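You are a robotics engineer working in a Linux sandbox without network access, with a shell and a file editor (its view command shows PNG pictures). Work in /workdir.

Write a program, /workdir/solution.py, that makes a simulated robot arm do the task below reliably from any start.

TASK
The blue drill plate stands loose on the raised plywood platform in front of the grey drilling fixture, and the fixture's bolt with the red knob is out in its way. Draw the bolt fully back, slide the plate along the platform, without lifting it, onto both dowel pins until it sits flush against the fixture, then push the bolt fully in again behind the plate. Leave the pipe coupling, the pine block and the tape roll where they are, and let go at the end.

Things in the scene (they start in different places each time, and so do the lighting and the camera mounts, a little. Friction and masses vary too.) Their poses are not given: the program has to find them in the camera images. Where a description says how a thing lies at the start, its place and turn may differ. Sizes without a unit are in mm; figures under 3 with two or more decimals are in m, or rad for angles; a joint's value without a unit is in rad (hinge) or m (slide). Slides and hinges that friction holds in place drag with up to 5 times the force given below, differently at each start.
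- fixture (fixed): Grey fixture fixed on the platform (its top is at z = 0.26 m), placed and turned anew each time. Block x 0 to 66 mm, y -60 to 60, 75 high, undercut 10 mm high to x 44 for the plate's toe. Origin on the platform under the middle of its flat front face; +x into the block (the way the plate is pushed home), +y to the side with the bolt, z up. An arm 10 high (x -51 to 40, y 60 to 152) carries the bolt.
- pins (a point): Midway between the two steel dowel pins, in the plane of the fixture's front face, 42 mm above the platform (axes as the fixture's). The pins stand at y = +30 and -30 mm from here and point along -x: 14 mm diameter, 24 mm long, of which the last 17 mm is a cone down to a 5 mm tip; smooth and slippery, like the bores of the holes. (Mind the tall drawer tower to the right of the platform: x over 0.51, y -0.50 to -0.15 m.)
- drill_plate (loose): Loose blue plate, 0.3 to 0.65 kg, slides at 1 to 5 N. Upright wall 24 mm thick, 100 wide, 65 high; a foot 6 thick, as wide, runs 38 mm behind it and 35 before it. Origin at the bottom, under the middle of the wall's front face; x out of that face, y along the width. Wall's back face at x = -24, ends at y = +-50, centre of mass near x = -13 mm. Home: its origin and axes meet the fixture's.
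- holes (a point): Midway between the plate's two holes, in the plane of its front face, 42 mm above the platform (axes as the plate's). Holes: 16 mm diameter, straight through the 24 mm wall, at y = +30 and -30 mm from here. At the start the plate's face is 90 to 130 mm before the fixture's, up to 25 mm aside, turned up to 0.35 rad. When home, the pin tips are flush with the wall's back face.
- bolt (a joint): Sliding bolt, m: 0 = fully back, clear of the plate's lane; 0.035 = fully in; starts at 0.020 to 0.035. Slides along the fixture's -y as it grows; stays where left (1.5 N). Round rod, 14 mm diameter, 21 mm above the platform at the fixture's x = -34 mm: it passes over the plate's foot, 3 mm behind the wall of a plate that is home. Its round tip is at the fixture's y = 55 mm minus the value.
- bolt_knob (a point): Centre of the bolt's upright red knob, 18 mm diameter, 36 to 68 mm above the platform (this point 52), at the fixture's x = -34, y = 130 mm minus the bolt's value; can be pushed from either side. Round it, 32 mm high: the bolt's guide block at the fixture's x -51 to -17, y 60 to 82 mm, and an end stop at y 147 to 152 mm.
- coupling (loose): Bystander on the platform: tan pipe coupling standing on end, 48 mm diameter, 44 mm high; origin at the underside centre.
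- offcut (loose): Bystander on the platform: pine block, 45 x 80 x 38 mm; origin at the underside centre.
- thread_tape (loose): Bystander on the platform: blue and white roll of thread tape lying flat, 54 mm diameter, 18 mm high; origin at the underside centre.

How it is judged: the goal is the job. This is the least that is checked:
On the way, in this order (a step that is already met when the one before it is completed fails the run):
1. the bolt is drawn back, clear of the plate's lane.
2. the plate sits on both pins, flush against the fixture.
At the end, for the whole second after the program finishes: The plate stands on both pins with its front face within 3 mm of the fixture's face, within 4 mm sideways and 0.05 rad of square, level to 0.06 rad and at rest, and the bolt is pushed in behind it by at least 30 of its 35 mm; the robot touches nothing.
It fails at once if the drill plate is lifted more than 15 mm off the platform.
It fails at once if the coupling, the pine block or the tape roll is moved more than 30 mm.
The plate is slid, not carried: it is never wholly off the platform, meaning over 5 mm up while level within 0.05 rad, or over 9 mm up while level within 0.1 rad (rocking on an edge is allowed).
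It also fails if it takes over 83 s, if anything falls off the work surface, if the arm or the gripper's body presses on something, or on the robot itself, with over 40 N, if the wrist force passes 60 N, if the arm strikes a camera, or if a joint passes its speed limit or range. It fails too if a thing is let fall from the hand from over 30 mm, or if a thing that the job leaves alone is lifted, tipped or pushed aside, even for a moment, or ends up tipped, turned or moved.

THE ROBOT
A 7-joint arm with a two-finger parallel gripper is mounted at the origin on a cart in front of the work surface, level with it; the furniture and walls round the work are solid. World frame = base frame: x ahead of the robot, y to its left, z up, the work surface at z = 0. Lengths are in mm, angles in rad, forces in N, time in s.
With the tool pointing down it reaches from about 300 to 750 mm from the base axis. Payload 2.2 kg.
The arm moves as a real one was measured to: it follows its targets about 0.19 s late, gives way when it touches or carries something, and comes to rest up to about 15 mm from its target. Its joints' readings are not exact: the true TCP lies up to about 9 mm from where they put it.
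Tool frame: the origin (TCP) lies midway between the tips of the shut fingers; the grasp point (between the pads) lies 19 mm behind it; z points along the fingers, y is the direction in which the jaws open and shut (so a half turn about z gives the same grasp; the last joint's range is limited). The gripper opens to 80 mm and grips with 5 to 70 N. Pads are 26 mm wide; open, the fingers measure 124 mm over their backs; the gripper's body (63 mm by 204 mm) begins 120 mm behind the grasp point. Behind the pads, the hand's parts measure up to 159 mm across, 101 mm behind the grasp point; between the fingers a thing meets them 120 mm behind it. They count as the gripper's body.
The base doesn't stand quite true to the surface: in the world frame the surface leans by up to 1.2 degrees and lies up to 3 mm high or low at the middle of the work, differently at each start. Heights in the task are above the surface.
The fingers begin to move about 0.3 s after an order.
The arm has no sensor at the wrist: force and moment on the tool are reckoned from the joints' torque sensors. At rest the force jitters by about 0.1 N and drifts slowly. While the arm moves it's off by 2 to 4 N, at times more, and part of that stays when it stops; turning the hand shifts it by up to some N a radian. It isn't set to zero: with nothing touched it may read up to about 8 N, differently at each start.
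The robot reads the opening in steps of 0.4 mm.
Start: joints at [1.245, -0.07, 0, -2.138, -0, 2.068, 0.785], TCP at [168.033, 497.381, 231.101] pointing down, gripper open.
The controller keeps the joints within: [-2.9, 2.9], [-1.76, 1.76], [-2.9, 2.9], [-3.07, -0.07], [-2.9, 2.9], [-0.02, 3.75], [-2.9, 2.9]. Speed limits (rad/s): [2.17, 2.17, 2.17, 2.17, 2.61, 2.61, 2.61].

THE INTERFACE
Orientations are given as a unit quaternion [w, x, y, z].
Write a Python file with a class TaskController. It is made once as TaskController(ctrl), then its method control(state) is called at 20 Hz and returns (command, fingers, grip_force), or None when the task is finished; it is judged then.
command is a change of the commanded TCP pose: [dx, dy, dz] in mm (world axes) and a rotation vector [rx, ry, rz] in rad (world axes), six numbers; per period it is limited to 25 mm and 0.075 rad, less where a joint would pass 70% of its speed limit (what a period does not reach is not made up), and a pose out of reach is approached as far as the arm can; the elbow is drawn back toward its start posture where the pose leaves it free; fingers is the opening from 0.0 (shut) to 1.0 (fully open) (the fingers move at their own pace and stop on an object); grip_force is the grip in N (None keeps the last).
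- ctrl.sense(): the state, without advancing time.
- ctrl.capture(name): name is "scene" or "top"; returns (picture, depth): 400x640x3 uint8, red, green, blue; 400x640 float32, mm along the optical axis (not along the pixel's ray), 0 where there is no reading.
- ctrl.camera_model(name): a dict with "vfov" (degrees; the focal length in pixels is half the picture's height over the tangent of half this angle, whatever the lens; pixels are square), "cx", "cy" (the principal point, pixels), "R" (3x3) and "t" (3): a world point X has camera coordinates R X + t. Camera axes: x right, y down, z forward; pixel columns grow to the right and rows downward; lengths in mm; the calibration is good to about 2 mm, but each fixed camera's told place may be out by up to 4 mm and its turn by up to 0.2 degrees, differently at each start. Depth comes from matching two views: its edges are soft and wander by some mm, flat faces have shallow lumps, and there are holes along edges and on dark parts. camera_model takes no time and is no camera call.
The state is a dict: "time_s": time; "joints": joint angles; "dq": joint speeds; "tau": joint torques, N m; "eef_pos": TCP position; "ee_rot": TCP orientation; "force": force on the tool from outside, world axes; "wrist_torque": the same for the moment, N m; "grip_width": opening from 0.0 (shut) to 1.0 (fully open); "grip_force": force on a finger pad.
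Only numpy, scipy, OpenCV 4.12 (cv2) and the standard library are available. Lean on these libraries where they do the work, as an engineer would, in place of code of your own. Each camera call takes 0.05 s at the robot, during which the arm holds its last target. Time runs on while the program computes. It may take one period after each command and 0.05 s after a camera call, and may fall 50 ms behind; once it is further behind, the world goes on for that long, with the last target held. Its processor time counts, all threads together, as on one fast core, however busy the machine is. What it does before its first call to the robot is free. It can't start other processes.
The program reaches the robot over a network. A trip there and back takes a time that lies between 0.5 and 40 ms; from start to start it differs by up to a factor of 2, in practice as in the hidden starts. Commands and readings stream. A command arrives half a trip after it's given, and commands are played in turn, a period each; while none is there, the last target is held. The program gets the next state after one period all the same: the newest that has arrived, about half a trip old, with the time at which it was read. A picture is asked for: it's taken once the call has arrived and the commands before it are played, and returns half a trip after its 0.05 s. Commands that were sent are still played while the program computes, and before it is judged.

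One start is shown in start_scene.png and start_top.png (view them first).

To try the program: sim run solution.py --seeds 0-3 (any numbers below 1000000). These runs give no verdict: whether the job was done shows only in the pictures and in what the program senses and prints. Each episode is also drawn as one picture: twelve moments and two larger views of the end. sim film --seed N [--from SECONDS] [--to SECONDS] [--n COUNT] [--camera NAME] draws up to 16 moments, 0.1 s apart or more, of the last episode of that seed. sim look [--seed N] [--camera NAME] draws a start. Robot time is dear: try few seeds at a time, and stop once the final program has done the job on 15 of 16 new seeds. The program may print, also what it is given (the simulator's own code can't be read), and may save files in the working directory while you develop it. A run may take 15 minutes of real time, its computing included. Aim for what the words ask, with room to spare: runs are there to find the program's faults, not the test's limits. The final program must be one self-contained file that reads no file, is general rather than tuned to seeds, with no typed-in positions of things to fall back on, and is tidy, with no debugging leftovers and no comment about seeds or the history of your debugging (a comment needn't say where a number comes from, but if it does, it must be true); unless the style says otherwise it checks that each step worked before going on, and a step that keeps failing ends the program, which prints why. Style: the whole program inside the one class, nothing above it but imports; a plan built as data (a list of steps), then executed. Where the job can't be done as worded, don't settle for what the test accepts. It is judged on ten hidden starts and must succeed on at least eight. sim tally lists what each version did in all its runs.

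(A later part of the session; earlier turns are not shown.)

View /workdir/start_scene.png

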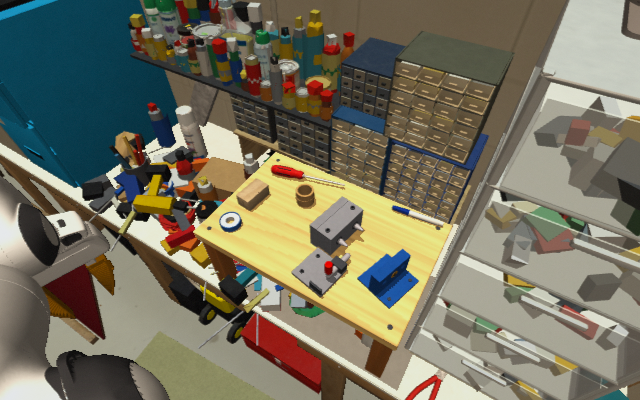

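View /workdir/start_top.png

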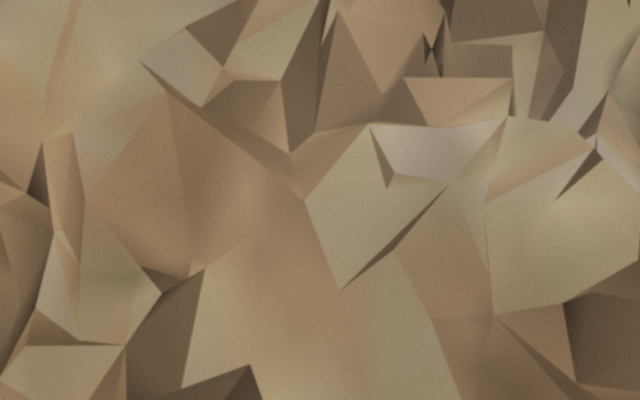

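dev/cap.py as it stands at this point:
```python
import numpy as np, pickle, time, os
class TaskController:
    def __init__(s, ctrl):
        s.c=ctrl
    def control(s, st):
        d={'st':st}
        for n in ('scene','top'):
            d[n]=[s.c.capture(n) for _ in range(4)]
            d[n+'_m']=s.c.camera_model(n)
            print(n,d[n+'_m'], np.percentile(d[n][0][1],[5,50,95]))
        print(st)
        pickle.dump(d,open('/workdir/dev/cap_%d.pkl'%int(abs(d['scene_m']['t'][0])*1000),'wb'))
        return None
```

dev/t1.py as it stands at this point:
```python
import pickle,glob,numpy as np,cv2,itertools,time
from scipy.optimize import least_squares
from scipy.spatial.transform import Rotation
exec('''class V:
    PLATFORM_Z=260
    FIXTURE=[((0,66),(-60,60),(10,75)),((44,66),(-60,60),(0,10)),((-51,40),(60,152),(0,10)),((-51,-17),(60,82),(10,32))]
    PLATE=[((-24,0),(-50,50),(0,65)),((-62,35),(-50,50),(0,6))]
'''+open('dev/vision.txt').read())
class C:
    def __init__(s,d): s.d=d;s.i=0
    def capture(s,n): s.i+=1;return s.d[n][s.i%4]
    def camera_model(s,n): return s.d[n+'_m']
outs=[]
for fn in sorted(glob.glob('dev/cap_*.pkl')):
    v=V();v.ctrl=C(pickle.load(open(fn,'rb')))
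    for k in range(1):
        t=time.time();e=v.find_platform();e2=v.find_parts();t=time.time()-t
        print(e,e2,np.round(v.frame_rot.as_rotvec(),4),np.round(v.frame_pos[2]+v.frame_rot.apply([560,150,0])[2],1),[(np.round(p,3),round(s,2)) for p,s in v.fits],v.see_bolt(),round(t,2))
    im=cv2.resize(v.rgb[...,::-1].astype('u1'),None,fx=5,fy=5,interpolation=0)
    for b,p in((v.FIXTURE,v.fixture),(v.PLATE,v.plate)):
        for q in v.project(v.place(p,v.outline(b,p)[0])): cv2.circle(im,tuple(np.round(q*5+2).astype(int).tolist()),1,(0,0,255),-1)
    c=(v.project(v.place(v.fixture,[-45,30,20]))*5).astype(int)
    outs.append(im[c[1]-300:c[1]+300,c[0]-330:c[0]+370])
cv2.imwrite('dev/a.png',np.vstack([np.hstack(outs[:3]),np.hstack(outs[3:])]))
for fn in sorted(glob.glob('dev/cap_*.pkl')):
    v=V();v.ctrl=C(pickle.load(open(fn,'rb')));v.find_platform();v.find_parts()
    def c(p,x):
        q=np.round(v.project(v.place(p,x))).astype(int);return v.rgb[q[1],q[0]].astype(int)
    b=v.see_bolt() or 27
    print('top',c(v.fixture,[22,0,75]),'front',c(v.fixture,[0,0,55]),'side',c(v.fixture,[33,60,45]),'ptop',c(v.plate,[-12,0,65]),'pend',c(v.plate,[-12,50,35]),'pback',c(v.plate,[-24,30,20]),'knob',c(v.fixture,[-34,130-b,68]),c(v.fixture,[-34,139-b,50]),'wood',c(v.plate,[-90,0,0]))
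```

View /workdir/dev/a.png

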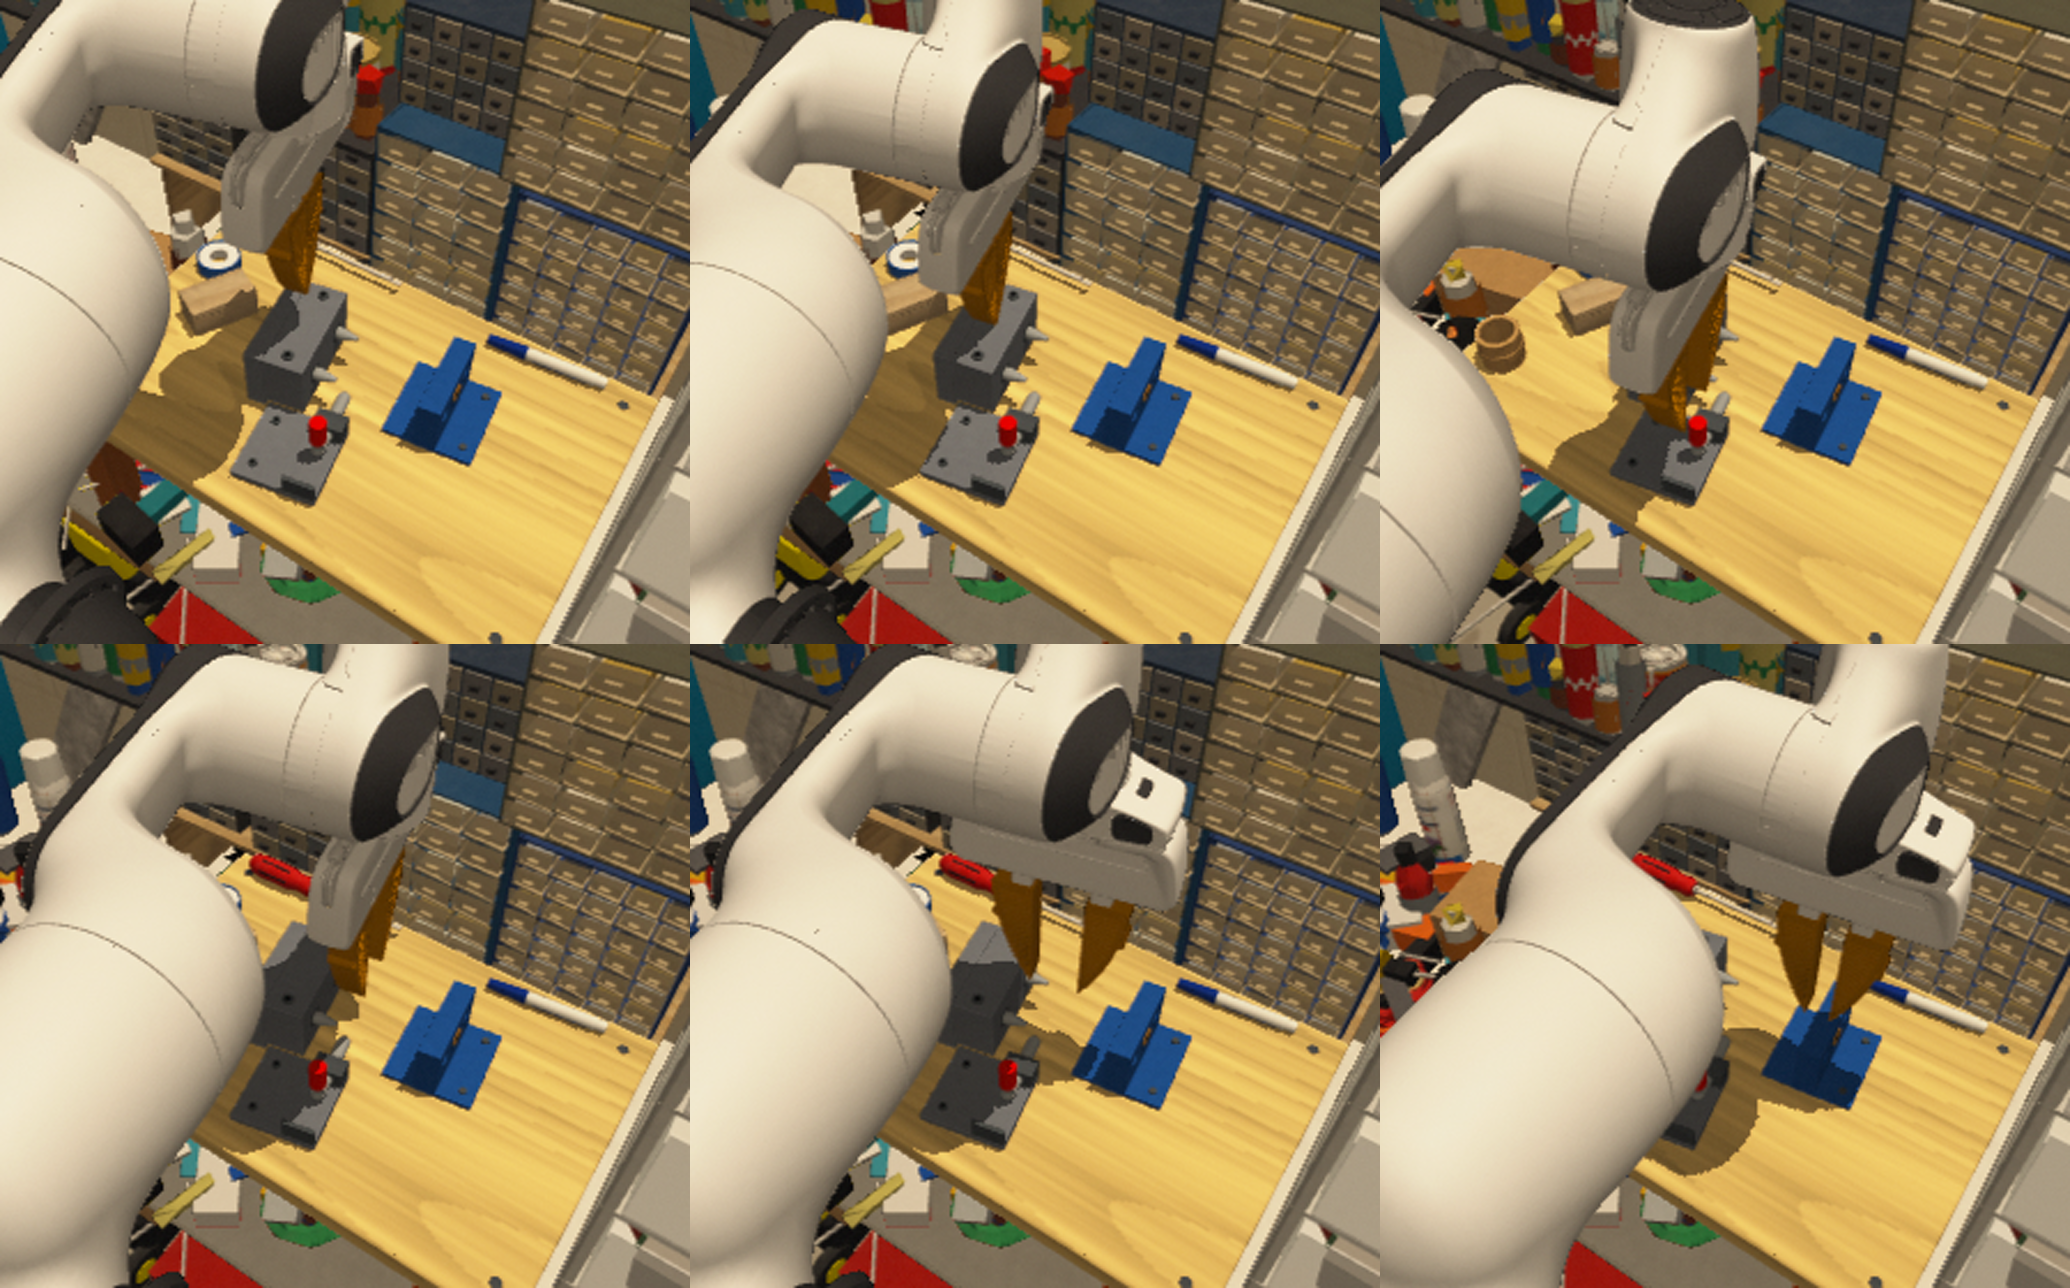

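```bash
cd /workdir; cat > dev/p2.py <<'E'
import pickle,numpy as np,cv2
from scipy.spatial.transform import Rotation as R
log,pics,F,P,m,fr,fp=pickle.load(open('dev/exp.pkl','rb'))
f=200/np.tan(np.radians(m['vfov']/2))
def pr(X): c=X@m['R'].T+m['t'];return c[...,:2]/c[...,2:]*f+[m['cx'],m['cy']]
o=[]
for im,dp,st in pics:
    I=cv2.resize(np.clip(im[...,::-1]*1.5,0,255).astype('u1'),None,fx=10,fy=10,interpolation=2)
    r=R.from_quat(st['ee_rot'],scalar_first=True);w=st['grip_width']*40
    for z in (0,-20,-40,-60):
      for x in(-13,13):
        for y in(-w,w):
            q=pr(st['eef_pos']-[0,0,5]+r.apply([x,y,z]))*10+4.5;cv2.circle(I,(int(q[0]),int(q[1])),3,(255,255,0),-1)
    c=(pr(st['eef_pos'])*10).astype(int);o.append(I[c[1]-450:c[1]+150,c[0]-300:c[0]+300])
    q=pr(st['eef_pos']+r.apply([0,w+4,-25])).astype(int);print(im[q[1],q[0]-6:q[0]+6].tolist())
cv2.imwrite('dev/a.png',np.vstack([np.hstack(o[:3]),np.hstack(o[3:])]))
E
python3 dev/p2.py
```

View /workdir/dev/a.png

View /workdir/pics/film_7_1.png

```text
[[83, 49, 7], [81, 48, 3], [85, 48, 0], [94, 55, 1], [103, 59, 1], [143, 84, 0], [138, 81, 0], [134, 78, 0], [105, 61, 1], [98, 57, 0], [100, 59, 2], [229, 185, 90]]
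[[81, 48, 4], [81, 47, 0], [82, 49, 3], [76, 44, 3], [92, 54, 0], [96, 56, 4], [109, 63, 4], [130, 75, 1], [94, 53, 0], [95, 54, 0], [108, 72, 27], [119, 109, 96]]
[[86, 50, 1], [88, 52, 2], [91, 53, 1], [91, 53, 3], [88, 50, 0], [91, 51, 0], [91, 52, 1], [91, 53, 1], [91, 54, 3], [94, 55, 1], [100, 59, 2], [135, 88, 20]]
[[111, 64, 0], [84, 49, 4], [78, 44, 4], [86, 51, 0], [90, 52, 3], [90, 53, 3], [91, 53, 3], [89, 53, 3], [89, 52, 1], [93, 53, 2], [136, 86, 18], [134, 98, 44]]
[[235, 194, 99], [143, 101, 40], [87, 51, 3], [89, 49, 0], [90, 52, 1], [91, 55, 4], [92, 52, 2], [95, 54, 4], [91, 54, 0], [91, 52, 0], [85, 50, 0], [88, 49, 0]]
[[29, 72, 127], [75, 56, 55], [85, 50, 0], [87, 49, 0], [90, 52, 2], [91, 53, 4], [93, 55, 4], [93, 54, 1], [92, 55, 1], [93, 53, 0], [88, 51, 2], [88, 51, 3]]
```

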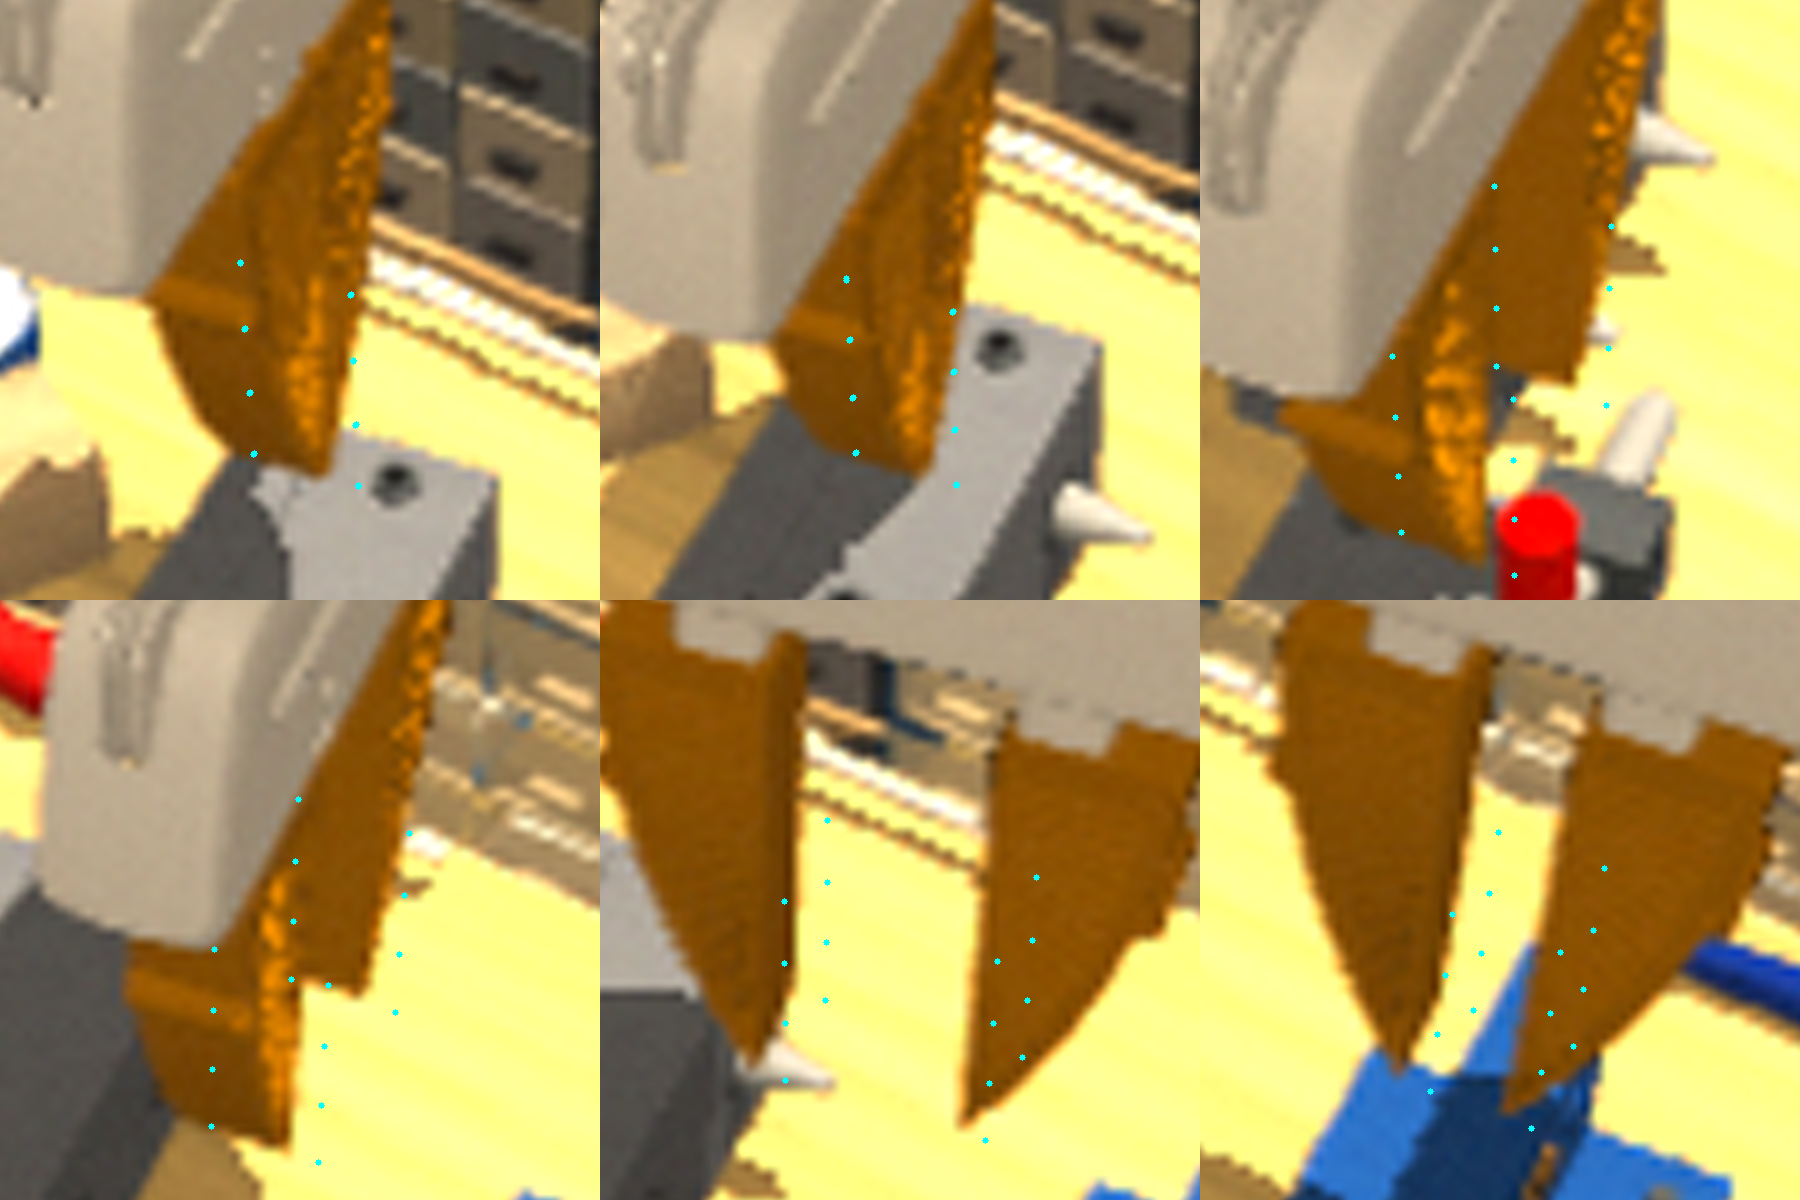

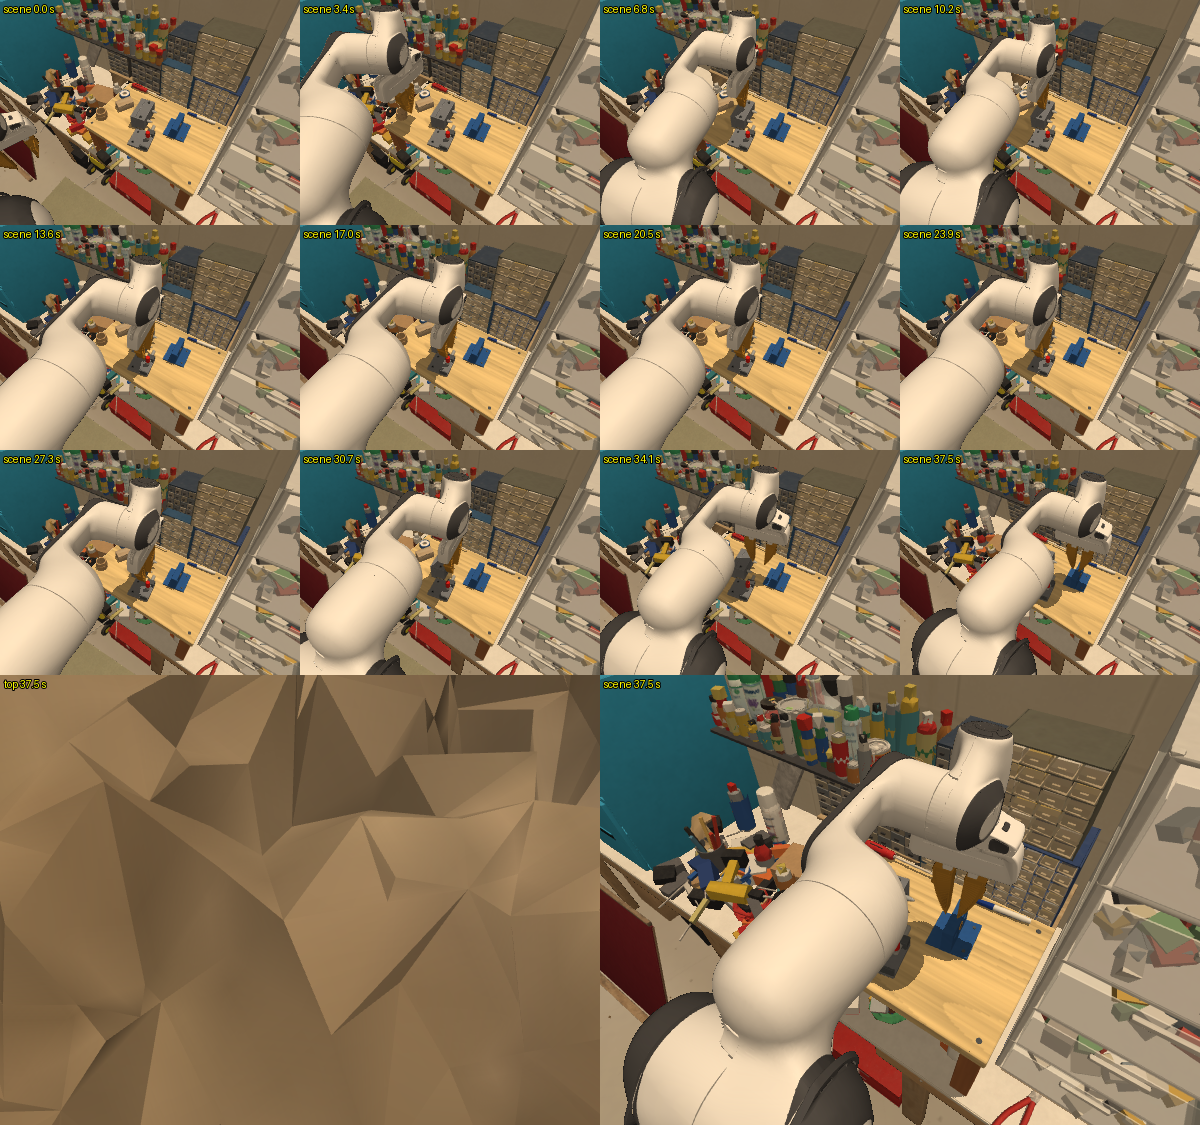

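```bash
cd /workdir; cat > dev/cap.py <<'E'
import numpy as np, pickle
class TaskController:
    def __init__(s, ctrl):
        s.c=ctrl
    def control(s, st):
        d={'scene':[s.c.capture('scene') for _ in range(2)]*2,'scene_m':s.c.camera_model('scene')}
        pickle.dump(d,open('/workdir/dev/cap_%d.pkl'%int(abs(d['scene_m']['t'][0])*1000),'wb'))
        return None
E
sim run dev/cap.py --seeds 6-29 | tail -1
python3 - <<'E'
s=open('dev/t1.py').read().split('outs=[]')[0]
exec(s)
np.set_printoptions(precision=2,suppress=True,linewidth=200)
for fn in sorted(glob.glob('dev/cap_*.pkl')):
    v=V();v.ctrl=C(pickle.load(open(fn,'rb')))
    e=v.find_platform() or v.find_parts()
    if e: print(fn,e);continue
    c=v.place(v.plate,[[-114,32,0],[-114,-32,0]])
    print(fn[8:-4],v.fixture,v.plate,v.local(v.fixture,[*v.plate[:2],0])[:2],round(v.plate[2]-v.fixture[2],2),np.array([s for _,s in v.fits]),np.array([v.see_bolt() or np.nan,v.knob_dbg[0]]),c[:,:2].ravel())
E
```

```text
24 run
162782 [590.34 171.15   1.36] [573.12  44.78   1.69] [-127.15   -9.93] 0.33 [0.9 0.9] [28.85 86.  ] [554.36 -72.13 617.94 -64.82]
166844 [575.81 134.3    1.67] [582.19  37.17   1.44] [-97.29   3.22] -0.23 [0.85 1.  ] [ 28. 100.] [535.27 -71.55 598.7  -80.08]
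170023 [591.46 240.29   1.7 ] [583.   136.91   1.99] [-101.43   21.73] 0.29 [0.87 0.9 ] [20.69 94.  ] [600.26  19.77 658.7   45.86]
174316 [584.23 109.8    1.48] [578.48 -16.94   1.16] [-126.75   -5.56] -0.32 [0.7 1. ] [ 20.31 109.  ] [ 503.93 -108.92  562.68 -134.29]
176700 [615.27 223.35   1.52] [603.9  135.12   1.38] [-88.67   7.18] -0.14 [0.78 0.88] [29.44 86.  ] [550.73  29.32 613.55  17.1 ]
179006 [602.03 224.87   1.58] [623.81 110.81   1.92] [-114.15  -21.3 ] 0.35 [0.9 1. ] [ 30.37 100.  ] [632.8   -7.25 692.93  14.67]
179475 [604.22 201.19   1.38] [586.16  92.56   1.45] [-110.08   -2.85] 0.07 [0.82 0.93] [25.02 93.  ] [540.32 -16.61 603.83 -24.52]
180884 [603.05 142.72   1.44] [569.12  30.39   1.69] [-115.77   19.19] 0.25 [0.62 0.88] [31.89 94.  ] [551.06 -86.63 614.59 -78.94]
181393 [591.68  85.42   1.63] [572.96 -26.41   1.87] [-110.4    25.84] 0.23 [0.74 0.78] [20.97 90.  ] [ 575.66 -144.79  636.86 -126.09]
181735 [576.68 236.98   1.78] [590.45 135.17   1.7 ] [-102.41    8.16] -0.08 [0.91 0.99] [22.34 94.  ] [573.64  17.96 637.09  26.34]
187058 [592.32 171.6    1.38] [572.23  84.21   1.44] [-89.63   2.91] 0.06 [0.49 0.82] [26.16 92.  ] [525.28 -24.49 588.7  -33.05]
189410 [600.46 146.8    1.73] [615.    43.19   1.88] [-104.6     2.23] 0.15 [0.91 1.  ] [28.2 97. ] [619.62 -75.12 680.52 -55.44]
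189535 [626.92 229.15   1.37] [580.24 111.98   1.11] [-124.17   22.09] -0.26 [0.88 0.85] [33.85 85.  ] [500.95  24.05 558.29  -4.37]
190318 [613.02 144.31   1.37] [608.86  37.59   1.25] [-105.42  -17.12] -0.12 [0.73 0.89] [26.53 96.  ] [542.53 -60.49 603.27 -80.68]
191561 [600.2  235.75   1.7 ] [617.38 143.08   1.62] [-94.11  -5.11] -0.08 [0.62 0.96] [21.54 92.  ] [590.68  27.72 654.61  30.68]
192990 [584.56 239.69   1.48] [595.25 112.74   1.39] [-125.44  -22.27] -0.09 [0.77 0.98] [19.13 92.  ] [542.78   6.6  605.68  -5.21]
193471 [602.25 172.27   1.77] [629.3   57.83   1.71] [-117.54   -3.82] -0.06 [0.91 1.  ] [ 28.92 103.  ] [613.55 -59.53 676.92 -50.58]
193676 [575.38  73.5    1.52] [574.38 -48.28   1.6 ] [-121.68   -4.92] 0.08 [0.88 1.  ] [ 31.38 104.  ] [ 545.66 -163.14  609.63 -161.31]
194570 [627.27 241.04   1.39] [614.23 137.48   1.17] [-104.22   -5.67] -0.22 [0.82 0.74] [32.84 81.  ] [540.04  45.2  598.9   20.07]
195218 [573.64 123.39   1.5 ] [552.36  33.97   1.27] [-90.74  14.62] -0.22 [0.72 0.88] [ 24.99 103.  ] [488.49 -65.73 549.71 -84.4 ]
196980 [651.1   68.05   1.41] [652.99 -42.81   1.66] [-109.22  -19.11] 0.24 [0.69 1.  ] [27.52 97.  ] [ 630.88 -159.13  694.65 -153.64]
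201281 [598.74 150.16   1.51] [605.98  20.01   1.71] [-129.49  -15.01] 0.2 [0.93 1.  ] [ 22.05 105.  ] [590.63 -97.4  653.97 -88.24]
203468 [632.8  166.28   1.43] [629.13  50.17   1.16] [-115.46  -12.82] -0.27 [0.75 0.93] [33.83 84.  ] [554.46 -41.73 613.2  -67.16]
203823 [607.    76.14   1.39] [577.03 -25.67   1.08] [-105.5    11.55] -0.31 [0.84 0.98] [23.94 94.  ] [ 494.97 -111.03  551.38 -141.26]
203972 [596.75 130.74   1.46] [561.25   8.73   1.11] [-125.21   21.64] -0.35 [0.79 0.97] [34.12 99.  ] [ 481.97  -79.22  539.32 -107.63]
204945 [627.99 177.94   1.39] [586.14  79.49   1.12] [-104.27   23.9 ] -0.27 [0.86 0.99] [34.52 85.  ] [507.96  -9.43 565.66 -37.13]
208092 [611.6   98.18   1.5 ] [628.    -7.39   1.76] [-104.12  -23.91] 0.26 [0.82 0.92] [21.33 93.  ] [ 617.49 -125.33  680.4  -113.57]
213391 [589.13 118.96   1.38] [555.91   6.57   1.41] [-116.66   11.19] 0.03 [0.82 1.  ] [24.51 95.  ] [ 505.95 -100.77  569.11 -111.1 ]
214015 [663.1   88.27   1.4 ] [628.84 -10.61   1.21] [-103.18   17.46] -0.2 [0.71 1.  ] [31.19 99.  ] [ 558.19 -105.62  617.96 -128.51]
215745 [584.1  176.03   1.61] [592.59  50.18   1.37] [-126.07   -4.01] -0.24 [0.87 1.  ] [31.13 96.  ] [538.39 -55.1  601.09 -67.92]
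```

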